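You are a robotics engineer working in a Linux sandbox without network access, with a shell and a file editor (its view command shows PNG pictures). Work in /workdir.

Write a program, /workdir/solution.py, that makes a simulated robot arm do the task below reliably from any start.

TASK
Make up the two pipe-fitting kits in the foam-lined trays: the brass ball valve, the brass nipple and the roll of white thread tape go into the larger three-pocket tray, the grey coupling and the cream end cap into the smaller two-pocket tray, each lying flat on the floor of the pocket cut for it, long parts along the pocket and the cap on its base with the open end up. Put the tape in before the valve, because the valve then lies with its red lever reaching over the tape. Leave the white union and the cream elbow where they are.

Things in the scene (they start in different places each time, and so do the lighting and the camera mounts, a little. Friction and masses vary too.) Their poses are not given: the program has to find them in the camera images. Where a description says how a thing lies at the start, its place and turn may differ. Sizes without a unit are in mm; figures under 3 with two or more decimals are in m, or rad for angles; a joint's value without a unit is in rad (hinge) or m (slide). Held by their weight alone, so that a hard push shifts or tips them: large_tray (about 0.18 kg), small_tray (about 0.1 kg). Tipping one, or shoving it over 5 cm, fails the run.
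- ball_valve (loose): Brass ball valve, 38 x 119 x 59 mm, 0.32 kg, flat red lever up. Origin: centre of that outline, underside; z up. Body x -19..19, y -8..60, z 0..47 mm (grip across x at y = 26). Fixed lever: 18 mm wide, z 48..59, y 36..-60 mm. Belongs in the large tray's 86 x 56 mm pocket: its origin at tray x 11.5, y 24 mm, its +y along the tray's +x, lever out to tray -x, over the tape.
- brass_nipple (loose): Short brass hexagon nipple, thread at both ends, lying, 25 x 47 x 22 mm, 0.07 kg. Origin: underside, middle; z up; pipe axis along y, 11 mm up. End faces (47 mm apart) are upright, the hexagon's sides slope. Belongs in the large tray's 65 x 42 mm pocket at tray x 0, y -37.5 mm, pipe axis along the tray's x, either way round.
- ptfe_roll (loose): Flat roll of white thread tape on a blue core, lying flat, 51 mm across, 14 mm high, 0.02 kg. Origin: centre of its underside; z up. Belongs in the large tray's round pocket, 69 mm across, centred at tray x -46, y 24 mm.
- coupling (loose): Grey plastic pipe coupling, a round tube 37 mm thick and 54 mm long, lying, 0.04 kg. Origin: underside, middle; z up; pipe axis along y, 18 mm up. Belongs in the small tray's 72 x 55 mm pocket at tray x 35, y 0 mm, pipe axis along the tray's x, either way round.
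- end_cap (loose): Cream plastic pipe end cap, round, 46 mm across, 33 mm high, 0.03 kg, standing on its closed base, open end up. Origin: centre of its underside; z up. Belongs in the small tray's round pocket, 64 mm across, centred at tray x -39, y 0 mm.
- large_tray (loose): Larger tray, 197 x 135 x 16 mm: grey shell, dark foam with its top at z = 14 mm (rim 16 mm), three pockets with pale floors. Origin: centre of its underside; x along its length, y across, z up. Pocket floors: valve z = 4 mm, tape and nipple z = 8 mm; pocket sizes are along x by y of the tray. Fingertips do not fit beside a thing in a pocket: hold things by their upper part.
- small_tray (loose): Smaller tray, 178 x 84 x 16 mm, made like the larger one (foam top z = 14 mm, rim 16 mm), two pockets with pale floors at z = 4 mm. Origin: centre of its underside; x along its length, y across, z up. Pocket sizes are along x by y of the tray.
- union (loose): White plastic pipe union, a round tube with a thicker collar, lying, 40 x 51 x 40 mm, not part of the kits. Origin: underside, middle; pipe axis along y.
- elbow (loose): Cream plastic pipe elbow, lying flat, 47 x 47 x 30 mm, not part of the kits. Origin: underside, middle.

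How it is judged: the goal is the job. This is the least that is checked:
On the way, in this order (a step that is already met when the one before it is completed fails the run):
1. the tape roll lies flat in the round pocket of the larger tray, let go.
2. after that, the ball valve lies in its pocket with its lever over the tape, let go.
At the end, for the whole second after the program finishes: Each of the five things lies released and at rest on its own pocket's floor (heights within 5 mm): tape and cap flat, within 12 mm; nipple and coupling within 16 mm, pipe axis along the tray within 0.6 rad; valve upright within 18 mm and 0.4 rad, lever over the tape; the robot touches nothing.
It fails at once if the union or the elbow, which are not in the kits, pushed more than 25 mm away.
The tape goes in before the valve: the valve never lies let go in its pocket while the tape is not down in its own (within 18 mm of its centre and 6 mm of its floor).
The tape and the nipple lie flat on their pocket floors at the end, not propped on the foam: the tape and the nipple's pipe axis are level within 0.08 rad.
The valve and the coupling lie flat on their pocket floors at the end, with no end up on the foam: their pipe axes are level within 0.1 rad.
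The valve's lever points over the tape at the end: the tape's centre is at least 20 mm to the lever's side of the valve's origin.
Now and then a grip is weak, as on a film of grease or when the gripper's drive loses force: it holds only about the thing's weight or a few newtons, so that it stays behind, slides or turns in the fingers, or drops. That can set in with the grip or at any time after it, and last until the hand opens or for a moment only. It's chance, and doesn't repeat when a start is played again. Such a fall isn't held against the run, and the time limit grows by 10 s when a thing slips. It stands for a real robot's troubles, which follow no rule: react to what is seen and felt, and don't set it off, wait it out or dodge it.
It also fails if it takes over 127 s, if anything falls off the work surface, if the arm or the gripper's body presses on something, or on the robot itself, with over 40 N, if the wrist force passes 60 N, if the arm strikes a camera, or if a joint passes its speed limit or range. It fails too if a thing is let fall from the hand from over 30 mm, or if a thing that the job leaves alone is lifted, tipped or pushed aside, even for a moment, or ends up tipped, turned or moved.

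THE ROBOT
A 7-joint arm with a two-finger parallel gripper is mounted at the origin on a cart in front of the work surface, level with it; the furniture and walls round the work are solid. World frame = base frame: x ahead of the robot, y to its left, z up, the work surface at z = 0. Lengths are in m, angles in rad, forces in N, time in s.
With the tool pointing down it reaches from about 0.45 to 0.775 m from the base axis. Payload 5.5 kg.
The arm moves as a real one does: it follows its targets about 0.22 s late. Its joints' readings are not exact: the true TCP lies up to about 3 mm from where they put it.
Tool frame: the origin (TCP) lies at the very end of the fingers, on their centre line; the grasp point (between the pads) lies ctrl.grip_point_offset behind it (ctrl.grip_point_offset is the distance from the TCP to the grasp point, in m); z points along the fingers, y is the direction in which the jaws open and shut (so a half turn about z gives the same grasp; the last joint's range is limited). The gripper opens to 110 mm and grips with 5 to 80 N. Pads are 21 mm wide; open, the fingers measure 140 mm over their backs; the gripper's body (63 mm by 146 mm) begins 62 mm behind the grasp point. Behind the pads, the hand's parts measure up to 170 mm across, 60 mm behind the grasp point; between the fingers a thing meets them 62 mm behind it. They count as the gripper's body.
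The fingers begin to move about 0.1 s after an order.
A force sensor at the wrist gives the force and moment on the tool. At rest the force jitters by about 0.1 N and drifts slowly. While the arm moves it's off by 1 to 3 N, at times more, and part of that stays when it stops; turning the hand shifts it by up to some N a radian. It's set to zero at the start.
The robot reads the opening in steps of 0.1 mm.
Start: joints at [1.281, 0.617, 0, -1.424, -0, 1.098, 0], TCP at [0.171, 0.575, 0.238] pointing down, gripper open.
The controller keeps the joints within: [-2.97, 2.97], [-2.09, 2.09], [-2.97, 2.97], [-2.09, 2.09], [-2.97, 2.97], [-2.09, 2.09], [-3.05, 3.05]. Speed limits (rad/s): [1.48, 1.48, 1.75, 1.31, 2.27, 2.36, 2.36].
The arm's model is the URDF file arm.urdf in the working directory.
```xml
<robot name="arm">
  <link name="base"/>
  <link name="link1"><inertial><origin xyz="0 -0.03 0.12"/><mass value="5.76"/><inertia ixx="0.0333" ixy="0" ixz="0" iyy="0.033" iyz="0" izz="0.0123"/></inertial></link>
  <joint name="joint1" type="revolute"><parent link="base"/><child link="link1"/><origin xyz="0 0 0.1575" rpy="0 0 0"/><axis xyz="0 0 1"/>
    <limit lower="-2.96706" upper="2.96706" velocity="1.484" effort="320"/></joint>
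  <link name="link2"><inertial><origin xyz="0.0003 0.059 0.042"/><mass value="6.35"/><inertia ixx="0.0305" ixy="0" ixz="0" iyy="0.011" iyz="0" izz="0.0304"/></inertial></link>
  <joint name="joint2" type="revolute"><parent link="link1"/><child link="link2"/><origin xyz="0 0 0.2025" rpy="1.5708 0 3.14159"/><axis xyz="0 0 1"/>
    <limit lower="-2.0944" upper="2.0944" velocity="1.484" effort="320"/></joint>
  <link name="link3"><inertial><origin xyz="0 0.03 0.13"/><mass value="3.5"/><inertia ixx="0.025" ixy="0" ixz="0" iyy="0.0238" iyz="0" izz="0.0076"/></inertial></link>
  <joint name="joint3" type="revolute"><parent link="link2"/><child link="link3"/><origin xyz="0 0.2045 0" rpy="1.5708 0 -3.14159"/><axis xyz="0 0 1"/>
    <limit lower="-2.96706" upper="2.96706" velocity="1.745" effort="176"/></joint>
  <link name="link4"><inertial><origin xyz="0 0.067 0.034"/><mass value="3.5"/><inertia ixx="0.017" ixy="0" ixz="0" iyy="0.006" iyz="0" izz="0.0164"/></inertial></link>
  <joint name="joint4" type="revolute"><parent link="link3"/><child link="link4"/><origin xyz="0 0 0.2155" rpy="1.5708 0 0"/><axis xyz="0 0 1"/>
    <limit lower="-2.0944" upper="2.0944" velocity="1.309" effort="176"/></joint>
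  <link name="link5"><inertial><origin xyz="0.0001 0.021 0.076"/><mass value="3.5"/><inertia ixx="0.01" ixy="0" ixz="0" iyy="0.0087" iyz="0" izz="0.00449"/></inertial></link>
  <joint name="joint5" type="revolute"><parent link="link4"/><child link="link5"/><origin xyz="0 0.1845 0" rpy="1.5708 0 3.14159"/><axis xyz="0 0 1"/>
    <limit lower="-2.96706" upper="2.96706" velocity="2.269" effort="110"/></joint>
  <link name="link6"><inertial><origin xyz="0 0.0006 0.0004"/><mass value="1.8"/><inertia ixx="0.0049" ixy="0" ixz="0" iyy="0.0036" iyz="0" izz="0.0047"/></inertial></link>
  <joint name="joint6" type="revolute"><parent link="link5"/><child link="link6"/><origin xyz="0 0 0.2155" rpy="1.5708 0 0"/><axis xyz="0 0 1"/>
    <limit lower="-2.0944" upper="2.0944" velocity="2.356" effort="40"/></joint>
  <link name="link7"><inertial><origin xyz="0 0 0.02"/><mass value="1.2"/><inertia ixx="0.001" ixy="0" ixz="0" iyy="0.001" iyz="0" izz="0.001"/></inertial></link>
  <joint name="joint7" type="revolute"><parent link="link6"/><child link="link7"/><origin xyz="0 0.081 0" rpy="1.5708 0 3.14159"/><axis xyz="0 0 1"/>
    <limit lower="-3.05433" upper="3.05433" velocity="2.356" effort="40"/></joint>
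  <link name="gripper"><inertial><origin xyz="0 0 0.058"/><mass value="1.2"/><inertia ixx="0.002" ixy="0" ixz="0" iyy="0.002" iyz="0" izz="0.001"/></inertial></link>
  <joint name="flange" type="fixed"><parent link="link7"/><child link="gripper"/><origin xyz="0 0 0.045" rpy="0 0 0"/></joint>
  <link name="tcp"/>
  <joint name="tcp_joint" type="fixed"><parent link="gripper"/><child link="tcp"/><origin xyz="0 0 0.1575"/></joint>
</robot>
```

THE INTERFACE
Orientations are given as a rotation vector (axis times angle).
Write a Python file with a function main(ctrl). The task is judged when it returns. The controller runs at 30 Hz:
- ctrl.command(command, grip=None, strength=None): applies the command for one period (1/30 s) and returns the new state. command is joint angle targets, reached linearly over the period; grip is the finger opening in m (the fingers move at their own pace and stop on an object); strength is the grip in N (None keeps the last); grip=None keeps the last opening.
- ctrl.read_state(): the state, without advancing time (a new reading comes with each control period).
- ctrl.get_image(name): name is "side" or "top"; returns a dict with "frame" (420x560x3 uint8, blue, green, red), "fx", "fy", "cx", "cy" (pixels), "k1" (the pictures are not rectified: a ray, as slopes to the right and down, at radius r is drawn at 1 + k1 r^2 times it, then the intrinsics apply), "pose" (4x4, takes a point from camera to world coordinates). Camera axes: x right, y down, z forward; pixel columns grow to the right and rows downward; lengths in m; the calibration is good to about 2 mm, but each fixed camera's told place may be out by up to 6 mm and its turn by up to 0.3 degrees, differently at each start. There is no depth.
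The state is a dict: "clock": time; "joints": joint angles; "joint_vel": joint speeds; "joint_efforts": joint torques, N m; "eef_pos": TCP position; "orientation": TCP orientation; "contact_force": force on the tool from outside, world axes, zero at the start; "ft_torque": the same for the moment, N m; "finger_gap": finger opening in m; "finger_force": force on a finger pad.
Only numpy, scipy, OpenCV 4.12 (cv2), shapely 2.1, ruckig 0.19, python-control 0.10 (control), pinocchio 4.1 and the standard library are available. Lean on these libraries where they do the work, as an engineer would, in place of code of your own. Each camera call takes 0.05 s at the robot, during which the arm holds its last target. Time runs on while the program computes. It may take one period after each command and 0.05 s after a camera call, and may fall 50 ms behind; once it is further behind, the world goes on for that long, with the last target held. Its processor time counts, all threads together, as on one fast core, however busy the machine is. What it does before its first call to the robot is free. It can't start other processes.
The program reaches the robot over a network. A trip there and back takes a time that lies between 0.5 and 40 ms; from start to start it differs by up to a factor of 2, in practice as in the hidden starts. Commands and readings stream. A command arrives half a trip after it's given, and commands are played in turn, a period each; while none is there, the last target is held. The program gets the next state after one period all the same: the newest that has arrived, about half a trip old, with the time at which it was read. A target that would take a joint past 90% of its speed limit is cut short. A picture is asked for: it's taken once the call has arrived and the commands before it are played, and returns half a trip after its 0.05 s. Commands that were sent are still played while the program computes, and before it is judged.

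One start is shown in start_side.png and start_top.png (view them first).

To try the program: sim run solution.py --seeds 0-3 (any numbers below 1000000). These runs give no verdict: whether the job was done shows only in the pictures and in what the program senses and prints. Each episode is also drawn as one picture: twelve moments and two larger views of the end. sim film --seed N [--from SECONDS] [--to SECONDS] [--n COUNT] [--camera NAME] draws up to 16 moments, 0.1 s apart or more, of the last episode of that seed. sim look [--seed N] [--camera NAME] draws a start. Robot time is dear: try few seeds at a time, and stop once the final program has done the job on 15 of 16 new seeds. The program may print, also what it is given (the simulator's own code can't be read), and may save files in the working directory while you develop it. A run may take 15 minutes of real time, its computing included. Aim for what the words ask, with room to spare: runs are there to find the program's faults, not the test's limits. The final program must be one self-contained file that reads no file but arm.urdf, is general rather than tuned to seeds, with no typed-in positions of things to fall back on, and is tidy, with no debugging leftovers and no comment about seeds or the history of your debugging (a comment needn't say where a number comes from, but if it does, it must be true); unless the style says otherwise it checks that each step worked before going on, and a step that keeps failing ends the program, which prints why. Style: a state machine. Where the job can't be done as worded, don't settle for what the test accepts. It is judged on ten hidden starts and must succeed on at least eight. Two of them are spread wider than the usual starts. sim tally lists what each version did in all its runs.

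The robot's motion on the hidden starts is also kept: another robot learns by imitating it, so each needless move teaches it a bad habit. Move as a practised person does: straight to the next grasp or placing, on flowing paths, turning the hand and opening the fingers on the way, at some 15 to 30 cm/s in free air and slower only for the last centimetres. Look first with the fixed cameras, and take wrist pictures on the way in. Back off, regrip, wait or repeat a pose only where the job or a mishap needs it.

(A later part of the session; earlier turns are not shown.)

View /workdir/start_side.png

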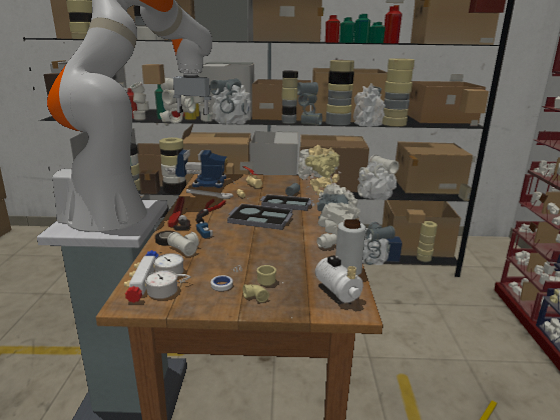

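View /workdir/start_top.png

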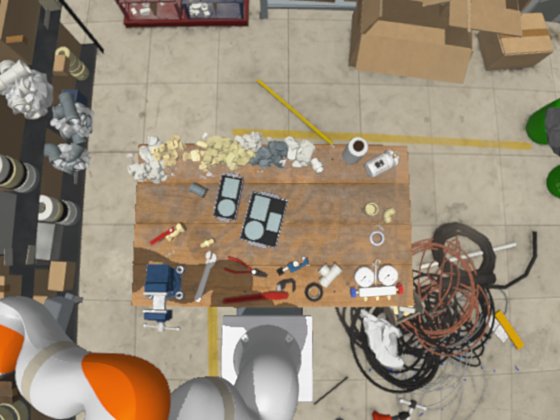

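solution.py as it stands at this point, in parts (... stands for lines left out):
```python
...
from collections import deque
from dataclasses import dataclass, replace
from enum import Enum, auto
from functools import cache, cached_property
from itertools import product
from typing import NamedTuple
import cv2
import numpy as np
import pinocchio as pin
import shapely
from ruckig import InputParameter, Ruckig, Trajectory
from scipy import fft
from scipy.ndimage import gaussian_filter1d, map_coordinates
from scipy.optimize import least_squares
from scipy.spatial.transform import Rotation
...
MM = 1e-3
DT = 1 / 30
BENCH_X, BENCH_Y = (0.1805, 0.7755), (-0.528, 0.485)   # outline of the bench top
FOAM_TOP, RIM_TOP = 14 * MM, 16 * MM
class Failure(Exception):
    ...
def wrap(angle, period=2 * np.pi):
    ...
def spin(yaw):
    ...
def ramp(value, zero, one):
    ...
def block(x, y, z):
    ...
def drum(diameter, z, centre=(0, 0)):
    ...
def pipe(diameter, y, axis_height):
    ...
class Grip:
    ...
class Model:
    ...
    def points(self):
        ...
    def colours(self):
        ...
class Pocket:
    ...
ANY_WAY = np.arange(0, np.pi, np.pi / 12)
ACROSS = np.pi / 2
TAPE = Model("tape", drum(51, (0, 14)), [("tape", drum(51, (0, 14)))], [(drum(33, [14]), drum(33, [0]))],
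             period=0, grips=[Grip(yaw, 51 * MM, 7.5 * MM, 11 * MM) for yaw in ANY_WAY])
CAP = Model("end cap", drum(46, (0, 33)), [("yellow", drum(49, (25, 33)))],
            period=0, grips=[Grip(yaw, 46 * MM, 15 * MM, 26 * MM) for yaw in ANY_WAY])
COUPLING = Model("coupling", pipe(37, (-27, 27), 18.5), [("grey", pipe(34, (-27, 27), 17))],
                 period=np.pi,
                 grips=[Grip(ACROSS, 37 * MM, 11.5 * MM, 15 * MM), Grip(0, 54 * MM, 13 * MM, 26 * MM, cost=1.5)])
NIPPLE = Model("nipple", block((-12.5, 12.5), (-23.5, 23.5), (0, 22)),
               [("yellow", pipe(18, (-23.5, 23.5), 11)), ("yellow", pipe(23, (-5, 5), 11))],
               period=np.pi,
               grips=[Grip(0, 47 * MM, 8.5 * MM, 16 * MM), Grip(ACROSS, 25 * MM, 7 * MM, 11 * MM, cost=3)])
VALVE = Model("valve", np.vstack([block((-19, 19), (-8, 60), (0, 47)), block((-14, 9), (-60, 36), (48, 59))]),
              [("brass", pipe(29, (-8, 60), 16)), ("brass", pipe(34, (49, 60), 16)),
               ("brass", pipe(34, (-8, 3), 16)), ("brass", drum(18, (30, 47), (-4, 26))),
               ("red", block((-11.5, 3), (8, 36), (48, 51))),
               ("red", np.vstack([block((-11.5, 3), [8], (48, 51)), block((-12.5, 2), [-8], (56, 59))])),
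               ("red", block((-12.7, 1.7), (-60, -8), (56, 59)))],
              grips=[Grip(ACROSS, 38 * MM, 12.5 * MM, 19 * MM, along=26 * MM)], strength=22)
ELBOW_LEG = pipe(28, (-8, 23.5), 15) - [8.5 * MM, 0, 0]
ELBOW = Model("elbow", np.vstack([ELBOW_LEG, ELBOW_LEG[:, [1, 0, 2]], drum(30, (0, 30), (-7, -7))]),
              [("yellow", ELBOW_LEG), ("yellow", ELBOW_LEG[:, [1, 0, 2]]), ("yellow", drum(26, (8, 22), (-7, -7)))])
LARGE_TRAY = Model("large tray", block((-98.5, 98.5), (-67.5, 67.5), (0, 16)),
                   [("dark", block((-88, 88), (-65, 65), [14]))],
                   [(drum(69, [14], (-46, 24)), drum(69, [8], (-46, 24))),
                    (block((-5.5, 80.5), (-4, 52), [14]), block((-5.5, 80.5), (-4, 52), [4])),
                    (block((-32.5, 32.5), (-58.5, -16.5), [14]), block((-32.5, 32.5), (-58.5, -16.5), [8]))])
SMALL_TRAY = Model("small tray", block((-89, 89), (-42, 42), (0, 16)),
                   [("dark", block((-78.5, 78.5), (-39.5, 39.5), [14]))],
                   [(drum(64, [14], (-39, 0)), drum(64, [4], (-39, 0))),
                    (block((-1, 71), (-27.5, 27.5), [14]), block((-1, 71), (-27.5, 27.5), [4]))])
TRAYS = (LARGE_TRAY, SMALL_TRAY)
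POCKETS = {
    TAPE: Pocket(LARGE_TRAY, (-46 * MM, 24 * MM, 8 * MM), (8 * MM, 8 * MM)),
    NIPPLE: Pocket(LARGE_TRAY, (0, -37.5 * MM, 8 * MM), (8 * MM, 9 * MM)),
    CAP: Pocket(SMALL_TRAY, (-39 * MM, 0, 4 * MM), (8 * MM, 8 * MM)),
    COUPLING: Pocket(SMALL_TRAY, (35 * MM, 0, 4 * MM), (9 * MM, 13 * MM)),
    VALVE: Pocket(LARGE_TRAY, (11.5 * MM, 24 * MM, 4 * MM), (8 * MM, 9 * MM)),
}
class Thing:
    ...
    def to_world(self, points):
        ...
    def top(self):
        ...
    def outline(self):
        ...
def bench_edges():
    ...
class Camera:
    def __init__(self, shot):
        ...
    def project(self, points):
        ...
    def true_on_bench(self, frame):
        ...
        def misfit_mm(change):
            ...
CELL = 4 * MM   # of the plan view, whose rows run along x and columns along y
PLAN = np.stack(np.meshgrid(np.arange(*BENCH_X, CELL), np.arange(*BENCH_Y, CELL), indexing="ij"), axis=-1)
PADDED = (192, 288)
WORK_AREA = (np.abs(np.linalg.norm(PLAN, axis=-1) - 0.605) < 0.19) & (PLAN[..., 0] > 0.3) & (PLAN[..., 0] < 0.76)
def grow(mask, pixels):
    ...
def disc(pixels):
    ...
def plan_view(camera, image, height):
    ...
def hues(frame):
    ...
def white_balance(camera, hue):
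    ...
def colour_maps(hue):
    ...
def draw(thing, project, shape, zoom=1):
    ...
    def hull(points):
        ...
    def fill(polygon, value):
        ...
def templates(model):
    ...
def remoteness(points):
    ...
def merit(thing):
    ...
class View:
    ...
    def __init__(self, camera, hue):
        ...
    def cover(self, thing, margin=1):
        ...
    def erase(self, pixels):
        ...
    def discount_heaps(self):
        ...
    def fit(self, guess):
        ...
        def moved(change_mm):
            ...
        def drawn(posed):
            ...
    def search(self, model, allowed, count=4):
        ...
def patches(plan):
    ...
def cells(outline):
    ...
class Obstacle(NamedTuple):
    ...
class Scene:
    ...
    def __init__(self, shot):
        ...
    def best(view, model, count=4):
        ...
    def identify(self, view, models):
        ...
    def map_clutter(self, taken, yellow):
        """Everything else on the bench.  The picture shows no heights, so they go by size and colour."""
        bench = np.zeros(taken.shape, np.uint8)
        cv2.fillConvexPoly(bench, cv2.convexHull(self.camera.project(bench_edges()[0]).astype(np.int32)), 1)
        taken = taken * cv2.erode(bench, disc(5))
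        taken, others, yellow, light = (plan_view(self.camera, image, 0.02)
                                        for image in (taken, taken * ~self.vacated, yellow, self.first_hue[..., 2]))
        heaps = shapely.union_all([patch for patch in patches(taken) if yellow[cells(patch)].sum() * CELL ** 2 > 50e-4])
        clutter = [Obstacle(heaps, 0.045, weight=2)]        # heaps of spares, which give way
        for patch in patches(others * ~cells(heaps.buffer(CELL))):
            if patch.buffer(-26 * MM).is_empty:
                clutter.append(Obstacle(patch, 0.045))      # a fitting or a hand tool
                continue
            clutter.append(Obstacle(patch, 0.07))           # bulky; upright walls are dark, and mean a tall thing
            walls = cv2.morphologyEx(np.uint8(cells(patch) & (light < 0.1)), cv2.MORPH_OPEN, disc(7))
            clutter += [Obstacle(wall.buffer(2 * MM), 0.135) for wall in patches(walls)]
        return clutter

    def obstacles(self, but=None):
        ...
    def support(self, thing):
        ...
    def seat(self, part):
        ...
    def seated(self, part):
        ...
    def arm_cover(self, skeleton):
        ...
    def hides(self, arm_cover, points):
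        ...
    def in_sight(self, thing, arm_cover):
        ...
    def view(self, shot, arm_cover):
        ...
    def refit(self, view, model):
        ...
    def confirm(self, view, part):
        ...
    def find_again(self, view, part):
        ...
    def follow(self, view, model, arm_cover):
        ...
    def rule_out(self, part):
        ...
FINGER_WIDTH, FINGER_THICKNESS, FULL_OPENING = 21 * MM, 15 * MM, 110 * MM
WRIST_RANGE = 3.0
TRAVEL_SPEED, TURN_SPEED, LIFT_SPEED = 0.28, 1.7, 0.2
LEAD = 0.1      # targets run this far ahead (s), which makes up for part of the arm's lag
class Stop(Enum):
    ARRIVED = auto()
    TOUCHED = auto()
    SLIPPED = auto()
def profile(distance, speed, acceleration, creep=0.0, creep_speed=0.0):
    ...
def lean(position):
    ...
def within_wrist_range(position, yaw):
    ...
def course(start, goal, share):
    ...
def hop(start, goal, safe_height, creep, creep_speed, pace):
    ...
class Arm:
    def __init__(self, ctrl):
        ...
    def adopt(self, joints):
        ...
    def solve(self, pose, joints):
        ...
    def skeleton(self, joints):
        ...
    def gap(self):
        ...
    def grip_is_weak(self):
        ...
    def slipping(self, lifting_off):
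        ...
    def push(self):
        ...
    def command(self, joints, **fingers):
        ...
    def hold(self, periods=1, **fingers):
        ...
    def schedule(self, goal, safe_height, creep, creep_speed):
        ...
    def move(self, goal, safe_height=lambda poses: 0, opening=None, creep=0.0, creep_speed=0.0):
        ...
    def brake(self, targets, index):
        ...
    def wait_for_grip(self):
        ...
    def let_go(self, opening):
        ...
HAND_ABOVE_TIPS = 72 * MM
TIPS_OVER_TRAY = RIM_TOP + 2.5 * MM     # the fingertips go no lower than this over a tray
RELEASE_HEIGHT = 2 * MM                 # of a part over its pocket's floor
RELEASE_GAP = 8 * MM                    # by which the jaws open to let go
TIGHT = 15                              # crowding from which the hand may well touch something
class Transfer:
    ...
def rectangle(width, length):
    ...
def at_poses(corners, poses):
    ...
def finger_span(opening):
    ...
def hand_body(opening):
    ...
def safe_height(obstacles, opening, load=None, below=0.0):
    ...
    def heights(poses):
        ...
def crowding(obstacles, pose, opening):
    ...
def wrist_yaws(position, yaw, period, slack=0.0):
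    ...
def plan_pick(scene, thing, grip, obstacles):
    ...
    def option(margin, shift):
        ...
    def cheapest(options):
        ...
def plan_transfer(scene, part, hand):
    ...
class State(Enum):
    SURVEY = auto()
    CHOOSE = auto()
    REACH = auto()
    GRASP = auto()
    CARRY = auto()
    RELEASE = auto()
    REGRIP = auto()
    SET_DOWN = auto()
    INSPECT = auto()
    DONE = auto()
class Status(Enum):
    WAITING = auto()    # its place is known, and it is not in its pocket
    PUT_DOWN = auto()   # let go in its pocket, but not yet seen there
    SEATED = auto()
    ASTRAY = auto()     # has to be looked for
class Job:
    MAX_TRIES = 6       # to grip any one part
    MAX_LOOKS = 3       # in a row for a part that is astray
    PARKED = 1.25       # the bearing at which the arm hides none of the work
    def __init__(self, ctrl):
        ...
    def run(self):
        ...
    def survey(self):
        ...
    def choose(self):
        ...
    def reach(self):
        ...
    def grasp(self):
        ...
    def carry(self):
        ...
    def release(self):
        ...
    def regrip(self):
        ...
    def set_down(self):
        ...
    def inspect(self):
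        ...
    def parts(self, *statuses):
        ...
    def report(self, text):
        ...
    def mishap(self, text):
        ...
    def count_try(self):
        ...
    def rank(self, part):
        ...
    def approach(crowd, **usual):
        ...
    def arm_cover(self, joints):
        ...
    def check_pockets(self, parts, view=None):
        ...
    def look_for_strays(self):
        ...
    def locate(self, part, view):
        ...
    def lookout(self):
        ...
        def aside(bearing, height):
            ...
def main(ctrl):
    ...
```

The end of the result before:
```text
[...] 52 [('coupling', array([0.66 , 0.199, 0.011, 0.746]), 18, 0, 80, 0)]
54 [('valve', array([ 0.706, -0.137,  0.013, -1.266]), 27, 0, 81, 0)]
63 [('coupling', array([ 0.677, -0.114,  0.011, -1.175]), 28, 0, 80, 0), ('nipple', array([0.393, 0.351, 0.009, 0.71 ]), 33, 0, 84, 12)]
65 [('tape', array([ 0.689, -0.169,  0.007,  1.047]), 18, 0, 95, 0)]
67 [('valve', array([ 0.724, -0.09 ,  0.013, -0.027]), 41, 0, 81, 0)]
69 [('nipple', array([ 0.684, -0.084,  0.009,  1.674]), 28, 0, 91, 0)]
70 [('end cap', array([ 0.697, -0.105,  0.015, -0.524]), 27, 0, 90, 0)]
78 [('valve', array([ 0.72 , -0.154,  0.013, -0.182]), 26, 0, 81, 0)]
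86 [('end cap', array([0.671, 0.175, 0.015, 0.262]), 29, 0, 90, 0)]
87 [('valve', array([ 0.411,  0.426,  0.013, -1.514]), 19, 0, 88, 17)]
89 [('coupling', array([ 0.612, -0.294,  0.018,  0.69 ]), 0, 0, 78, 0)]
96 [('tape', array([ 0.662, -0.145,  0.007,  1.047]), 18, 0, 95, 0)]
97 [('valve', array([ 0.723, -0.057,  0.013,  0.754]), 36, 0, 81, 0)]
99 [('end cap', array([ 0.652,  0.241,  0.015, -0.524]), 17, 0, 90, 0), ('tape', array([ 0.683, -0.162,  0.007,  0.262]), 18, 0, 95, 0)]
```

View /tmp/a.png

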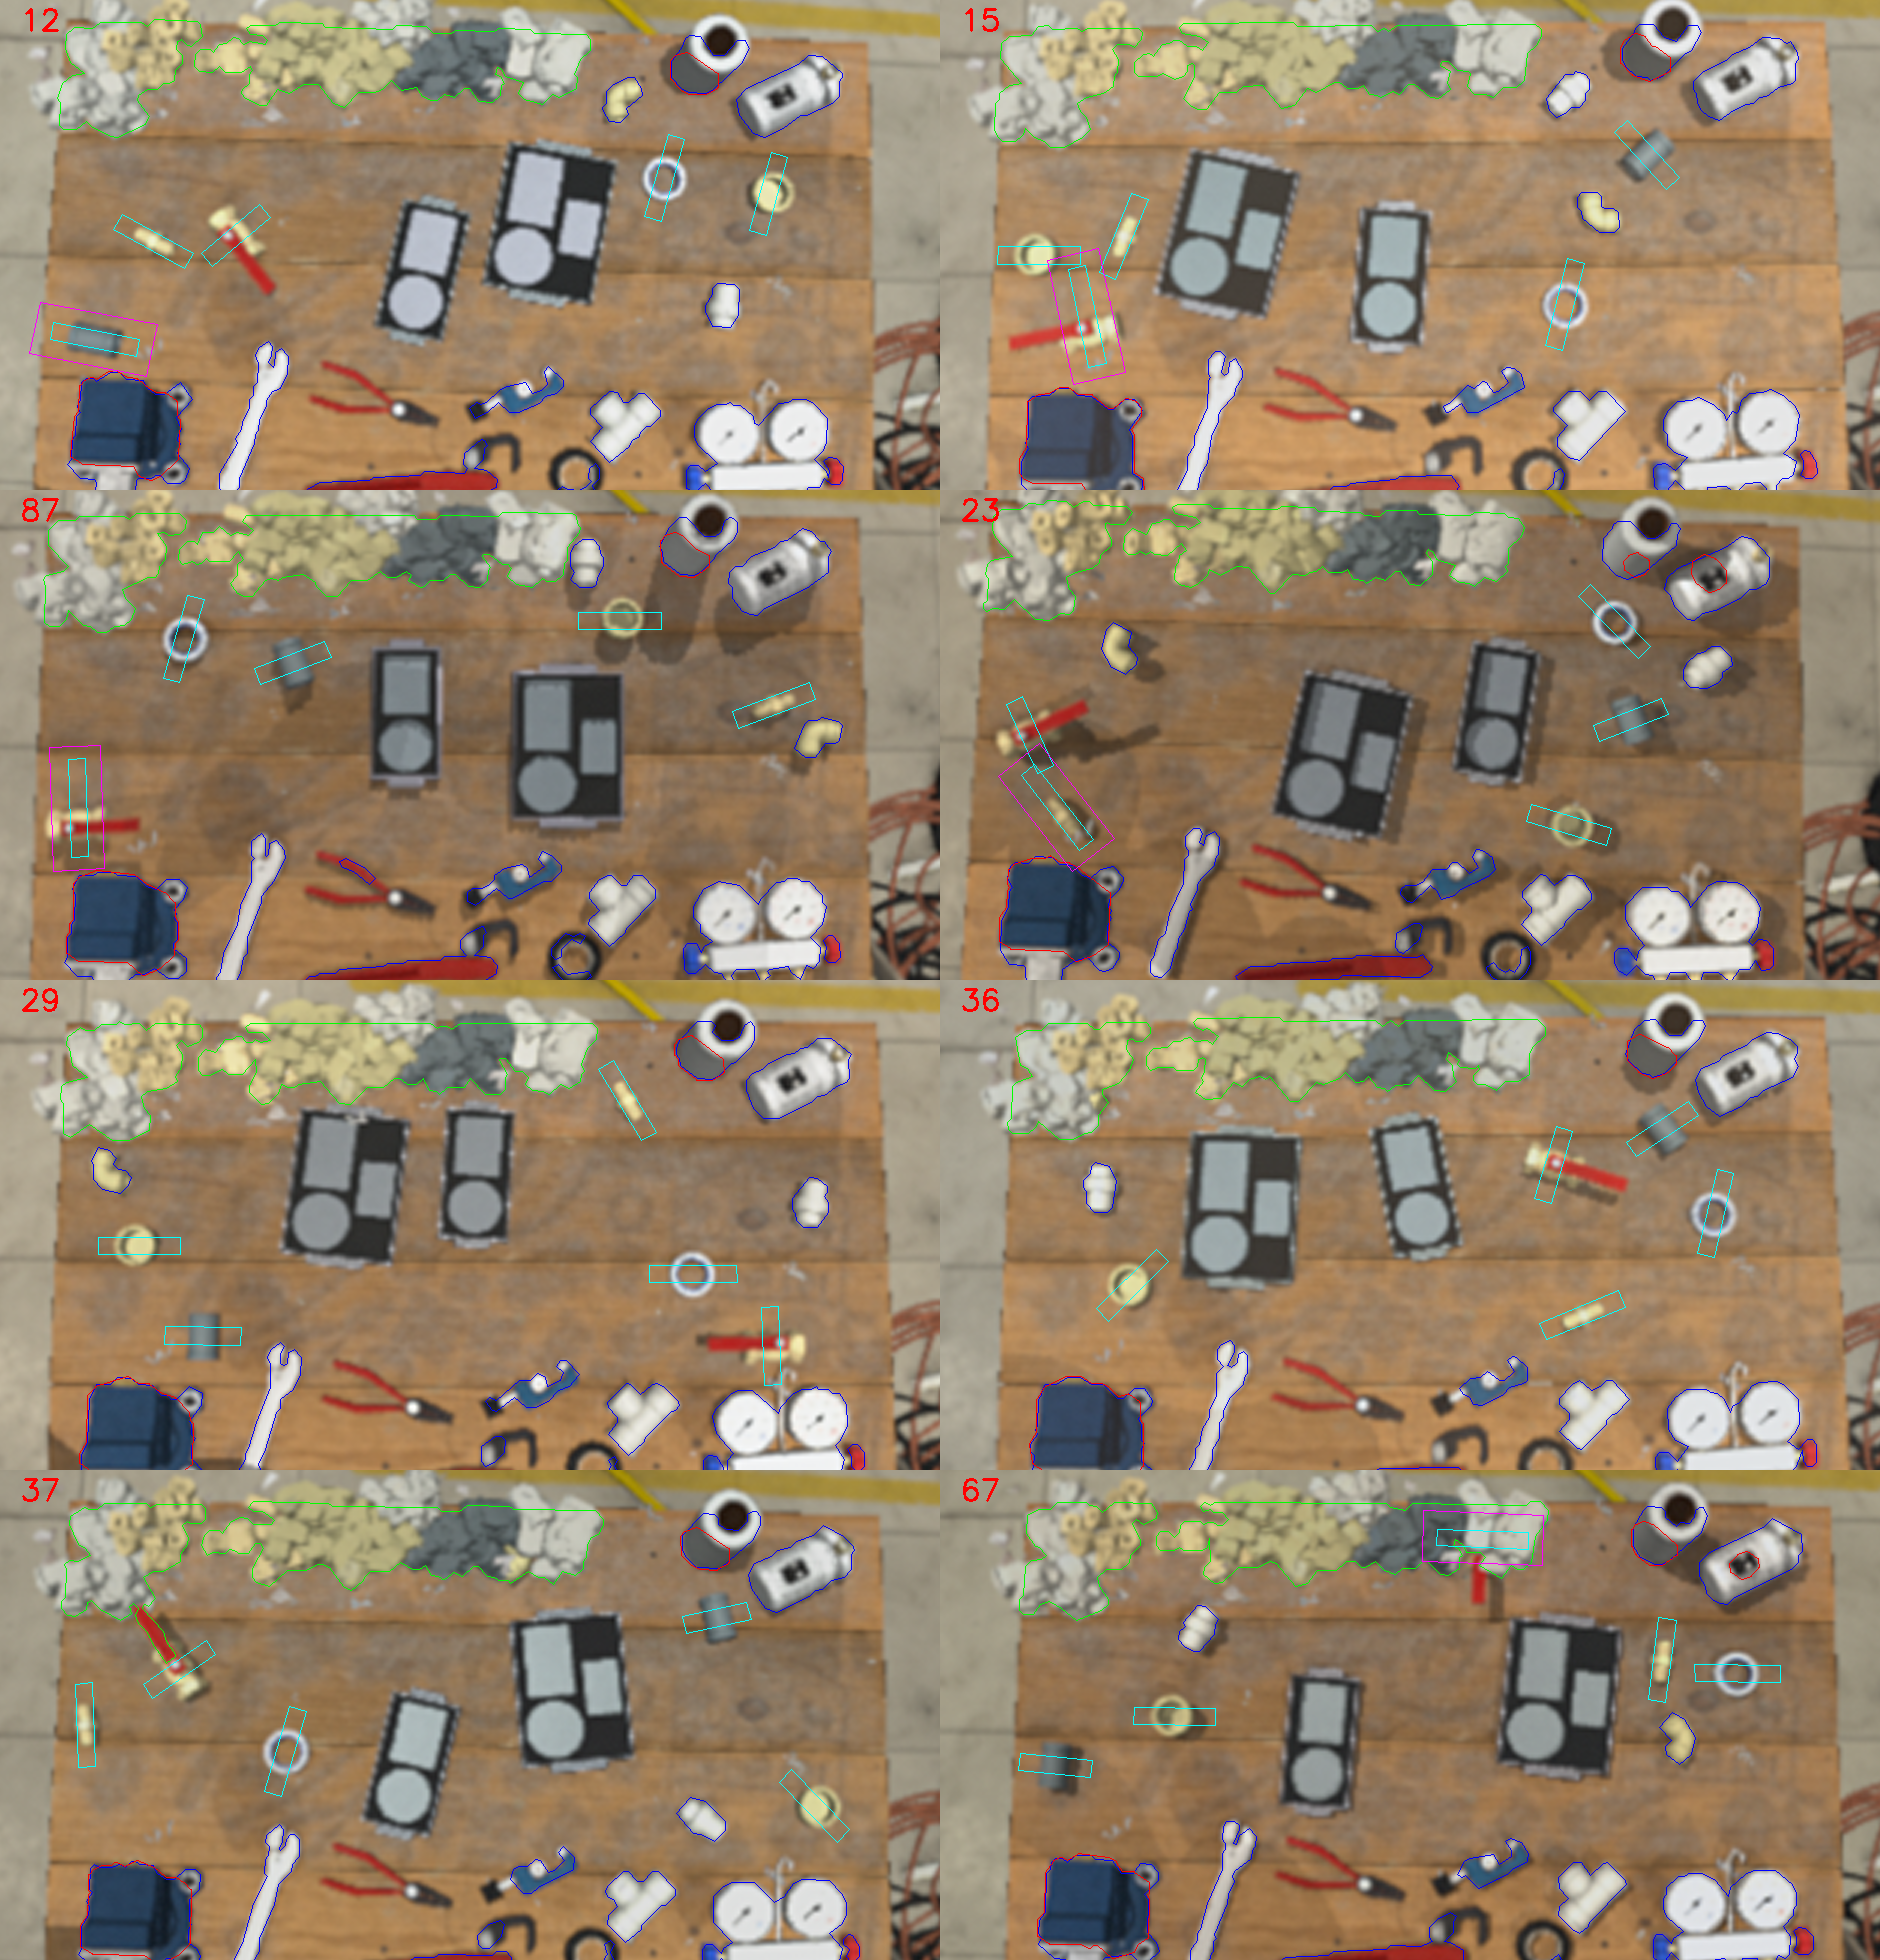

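```bash
cd /workdir; python3 - <<'E'
s=open('solution.py').read()
s=s.replace('''            walls = cv2.morphologyEx(np.uint8(cells(patch) & (light < 0.1)), cv2.MORPH_OPEN, disc(7))
''','''            inside = cells(patch)
            dark = light < max(np.percentile(light[inside], 95) - 0.3, 0.1)
            walls = cv2.morphologyEx(np.uint8(inside & dark), cv2.MORPH_OPEN, disc(8))
''').replace("weight=2)]        #","weight=0.5)]      #")
open('solution.py','w').write(s)
s=open('dev/plans.py').read()
s=s.replace("    msg=[]","    msg=[];tall=shapely.union_all([o.outline for o in sc.clutter if o.top>.1]);dd=[tall.distance(shapely.Point(p)) for p in ((.705,-.285),(.72,-.315),(.73,-.28),(.31,.39),(.31,.43))]\n    if max(dd)>.003: print(s,'TALL',np.array(dd))")
open('dev/plans.py','w').write(s)
E
python3 dev/plans.py; cat solution.py dev/trace.py > dev/run.py; for s in 12 87 67 23 70; do sim run dev/run.py --seeds $s | grep -v -e printed -e drawn -e '^1 run'; done
```

```text
12 [('coupling', array([ 0.377,  0.415,  0.013, -0.148]), 24, 5, 78, 0)]
15 [('valve', array([ 0.423,  0.363,  0.013, -1.346]), 4, 0, 88, 17)]
16 [('valve', array([ 0.455, -0.28 ,  0.019, -0.795]), 0, 0, 62, 0)]
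23 TALL [0.    0.    0.006 0.    0.002]
23 [('nipple', array([ 0.389,  0.367,  0.009, -0.856]), 42, 0, 71, 0)]
46 [('valve', array([ 0.65 , -0.174,  0.018,  1.497]), 0, 0, 62, 0)]
52 TALL [0.716 0.749 0.726 0.    0.   ]
63 [('nipple', array([ 0.39 ,  0.364,  0.007, -0.861]), 36, 0, 51, 6)]
66 TALL [0.004 0.    0.008 0.    0.   ]
87 [('valve', array([ 0.411,  0.426,  0.013, -1.514]), 22, 0, 88, 17)]
89 [('coupling', array([ 0.612, -0.294,  0.018,  0.69 ]), 0, 0, 78, 0)]
90 TALL [0.001 0.    0.006 0.    0.   ]
seed 12: ran (30.75 s, 0.44 s of it while the program computed)
  peaks (forces smoothed over 0.04 s; joint_speed as a share of its limit): {'wrist_N': 4.92, 'joint_speed': 0.68}
      3.2 nipple m0.82 [0.496 0.35  0.009 2.673] [ 0.528 -0.165  0.019  1.412] open 71 gap 46.9 cost 2.2
      8.2 tape m0.69 [ 0.592 -0.267  0.007  1.309] [ 0.492 -0.097  0.019  1.309] open 75 gap 49.2 cost 0.7
       check tape True m0.43 [0.1 0. ] turn 0.00
       check nipple True m0.64 [1.6 0.5] turn -0.00
     12.8 end cap m0.86 [ 0.575 -0.395  0.015  1.309] [0.434 0.031 0.021 1.309] open 70 gap 45.3 cost 0.6
       check end cap True m0.84 [ 1.5 -0.8] turn 0.00
     18.2 valve m0.75 [0.506 0.249 0.013 0.734] [ 0.575 -0.11   0.019 -0.159] open 62 gap 36.9 cost 1.9
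       check valve True m0.64 [-1.  -0.1] turn -0.02
     24.8 coupling m0.80 [ 0.375  0.414  0.013 -0.158] [0.507 0.017 0.019 1.379] open 78 gap 54.3 cost 37.7
       check coupling True m0.78 [-3.  -0.8] turn 0.05
     29.4 s: both kits are made up
    log 71859
seed 87: ran (30.61 s, 0.37 s of it while the program computed)
  peaks (forces smoothed over 0.04 s; joint_speed as a share of its limit): {'wrist_N': 4.58, 'joint_speed': 0.69}
      3.4 tape m0.70 [0.615 0.306 0.007 1.309] [ 0.441 -0.134  0.019  1.309] open 75 gap 49.2 cost 0.6
       check tape True m0.62 [1.3 0.1] turn 0.00
      8.8 nipple m0.80 [ 0.536 -0.41   0.009  0.373] [ 0.486 -0.196  0.019  1.555] open 71 gap 46.9 cost 1.9
       check nipple True m0.80 [0.9 1.4] turn -0.06
     13.8 coupling m0.86 [0.585 0.172 0.011 0.382] [0.56  0.037 0.018 0.005] open 61 gap 36.2 cost 1.5
       check coupling True m0.47 [-2.2 -5.7] turn -0.04
     18.3 end cap m0.88 [ 0.639 -0.224  0.015  0.   ] [0.486 0.037 0.021 0.   ] open 70 gap 45.3 cost 0.6
       check end cap True m0.86 [-1.7  1.1] turn 0.00
     24.0 valve m0.67 [ 0.409  0.426  0.013 -1.526] [ 0.524 -0.135  0.019 -3.158] open 88 gap 37.7 cost 43.7
       check valve True m0.63 [-2.6 -1.4] turn -0.09
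     29.2 s: both kits are made up
    log 96690
seed 67: ran (36.6 s, 0.67 s of it while the program computed)
  peaks (forces smoothed over 0.04 s; joint_speed as a share of its limit): {'wrist_N': 15.59, 'joint_speed': 0.73}
      2.9 coupling m0.81 [ 0.442  0.425  0.011 -0.092] [ 0.51   0.1    0.019 -0.074] open 61 gap 36.2 cost 1.3
       check coupling True m0.55 [ 0.4 -0.3] turn 0.01
      7.7 end cap m0.88 [0.503 0.279 0.015 0.   ] [0.437 0.106 0.021 0.   ] open 70 gap 45.1 cost 0.6
       move Stop.SLIPPED 8.1917 [0.503 0.279 0.033 0.   ] goal [0.437 0.106 0.021 0.   ] gap 0.0451
      8.2 s: the end cap slipped in the jaws
       move Stop.TOUCHED 9.1917 [0.503 0.279 0.021 0.   ] goal [0.503 0.279 0.018 0.   ] gap 0.0451
       found ('end cap', array([0.503, 0.279, 0.   ]), np.float64(0.0), 0.89)
       check coupling True m0.59 [ 0.5 -0. ] turn 0.05
     12.5 end cap m0.89 [0.503 0.279 0.015 0.   ] [0.437 0.106 0.021 0.   ] open 70 gap 45.1 cost 0.6
       move Stop.SLIPPED 13.0167 [0.503 0.278 0.033 0.   ] goal [0.437 0.106 0.021 0.   ] gap 0.04543
     13.0 s: the end cap slipped in the jaws
       found ('end cap', array([0.503, 0.277, 0.   ]), np.float64(0.0), 0.89)
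       check coupling True m0.59 [0.7 0.1] turn -0.01
     17.2 end cap m0.89 [0.503 0.277 0.015 0.   ] [0.437 0.106 0.021 0.   ] open 70 gap 45.1 cost 0.6
       check end cap True m0.88 [-1.1  2.4] turn 0.00
     22.5 tape m0.70 [ 0.562 -0.402  0.007  0.   ] [ 0.49  -0.157  0.019  0.   ] open 75 gap 49.4 cost 0.6
       check tape True m0.60 [ 0.2 -0.3] turn 0.00
     27.0 nipple m0.81 [ 0.577 -0.31   0.009  1.441] [ 0.53  -0.223  0.019  1.464] open 71 gap 46.9 cost 1.8
       check nipple True m0.66 [-0.1  1.2] turn -0.05
     31.4 valve m0.46 [ 0.724 -0.095  0.013 -0.058] [ 0.573 -0.166  0.019 -0.107] open 82 gap 36.7 cost 14.0
       check valve True m0.61 [ 0.8 -1.4] turn 0.00
     35.2 s: both kits are made up
    log 99204
seed 23: stopped at 27.16 s: the arm or the gripper's body pressed on something with over 40 N (gripper body/arm wrist3 on bench_vice_c3) (27.16 s, 0.72 s of it while the program computed)
  peaks (forces smoothed over 0.04 s; joint_speed as a share of its limit): {'wrist_N': 43.48, 'joint_speed': 0.64}
      6.3 tape m0.70 [ 0.643 -0.291  0.007  0.   ] [0.429 0.068 0.019 0.   ] open 75 gap 49.0 cost 1.4
       check tape True m0.58 [ 0.2 -1.5] turn 0.00
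     12.0 coupling m0.86 [ 0.522 -0.311  0.011  0.407] [ 0.563 -0.154  0.018 -0.15 ] open 61 gap 36.7 cost 1.2
       check coupling True m0.60 [ 8.3 -4. ] turn -0.04
     16.3 end cap m0.88 [ 0.391 -0.238  0.015 -0.262] [ 0.489 -0.143  0.021 -0.262] open 70 gap 45.3 cost 0.7
       check end cap True m0.88 [-0.1  0.1] turn 0.00
     21.8 valve m0.69 [0.482 0.413 0.013 2.039] [ 0.511  0.052  0.019 -0.196] open 62 gap 36.9 cost 3.3
    log 74162
seed 70: ran (33.07 s, 0.47 s of it while the program computed)
  peaks (forces smoothed over 0.04 s; joint_speed as a share of its limit): {'wrist_N': 4.34, 'joint_speed': 0.75}
      3.2 nipple m0.81 [0.49  0.297 0.007 0.358] [ 0.5   -0.027  0.019  0.23 ] open 49 gap 23.8 cost 4.2
       check nipple True m0.73 [-0.2  1. ] turn -0.00
      8.0 tape m0.70 [ 0.663 -0.218  0.007 -0.524] [ 0.441  0.023  0.019 -0.524] open 75 gap 49.7 cost 1.0
       move Stop.SLIPPED 8.5 [ 0.663 -0.218  0.026 -0.524] goal [ 0.441  0.023  0.019 -0.524] gap 0.00088
      8.5 s: the tape slipped in the jaws
       found ('tape', array([ 0.663, -0.217,  0.   ]), np.float64(0.0), 0.72)
       check nipple True m0.74 [-0.1  1. ] turn -0.01
     12.4 tape m0.72 [ 0.663 -0.217  0.007 -0.524] [ 0.441  0.023  0.019 -0.524] open 75 gap 49.7 cost 0.6
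       check tape True m0.56 [-0.2 -0.1] turn 0.00
     17.9 coupling m0.85 [ 0.464 -0.406  0.011 -1.839] [ 0.569 -0.186  0.018 -0.254] open 61 gap 36.2 cost 2.4
     22.4 end cap m0.36 [ 0.696 -0.104  0.015 -0.524] [ 0.497 -0.168  0.021 -0.524] open 90 gap 45.1 cost 10.5
       check end cap True m0.83 [0.9 2.7] turn 0.00
       check coupling True m0.58 [-2.4  1.2] turn 0.00
     27.9 valve m0.77 [ 0.586  0.225  0.013 -1.005] [0.522 0.042 0.019 0.23 ] open 62 gap 36.7 cost 2.4
       check valve True m0.66 [-0.5  1.2] turn -0.01
     31.7 s: both kits are made up
    log 69486
```

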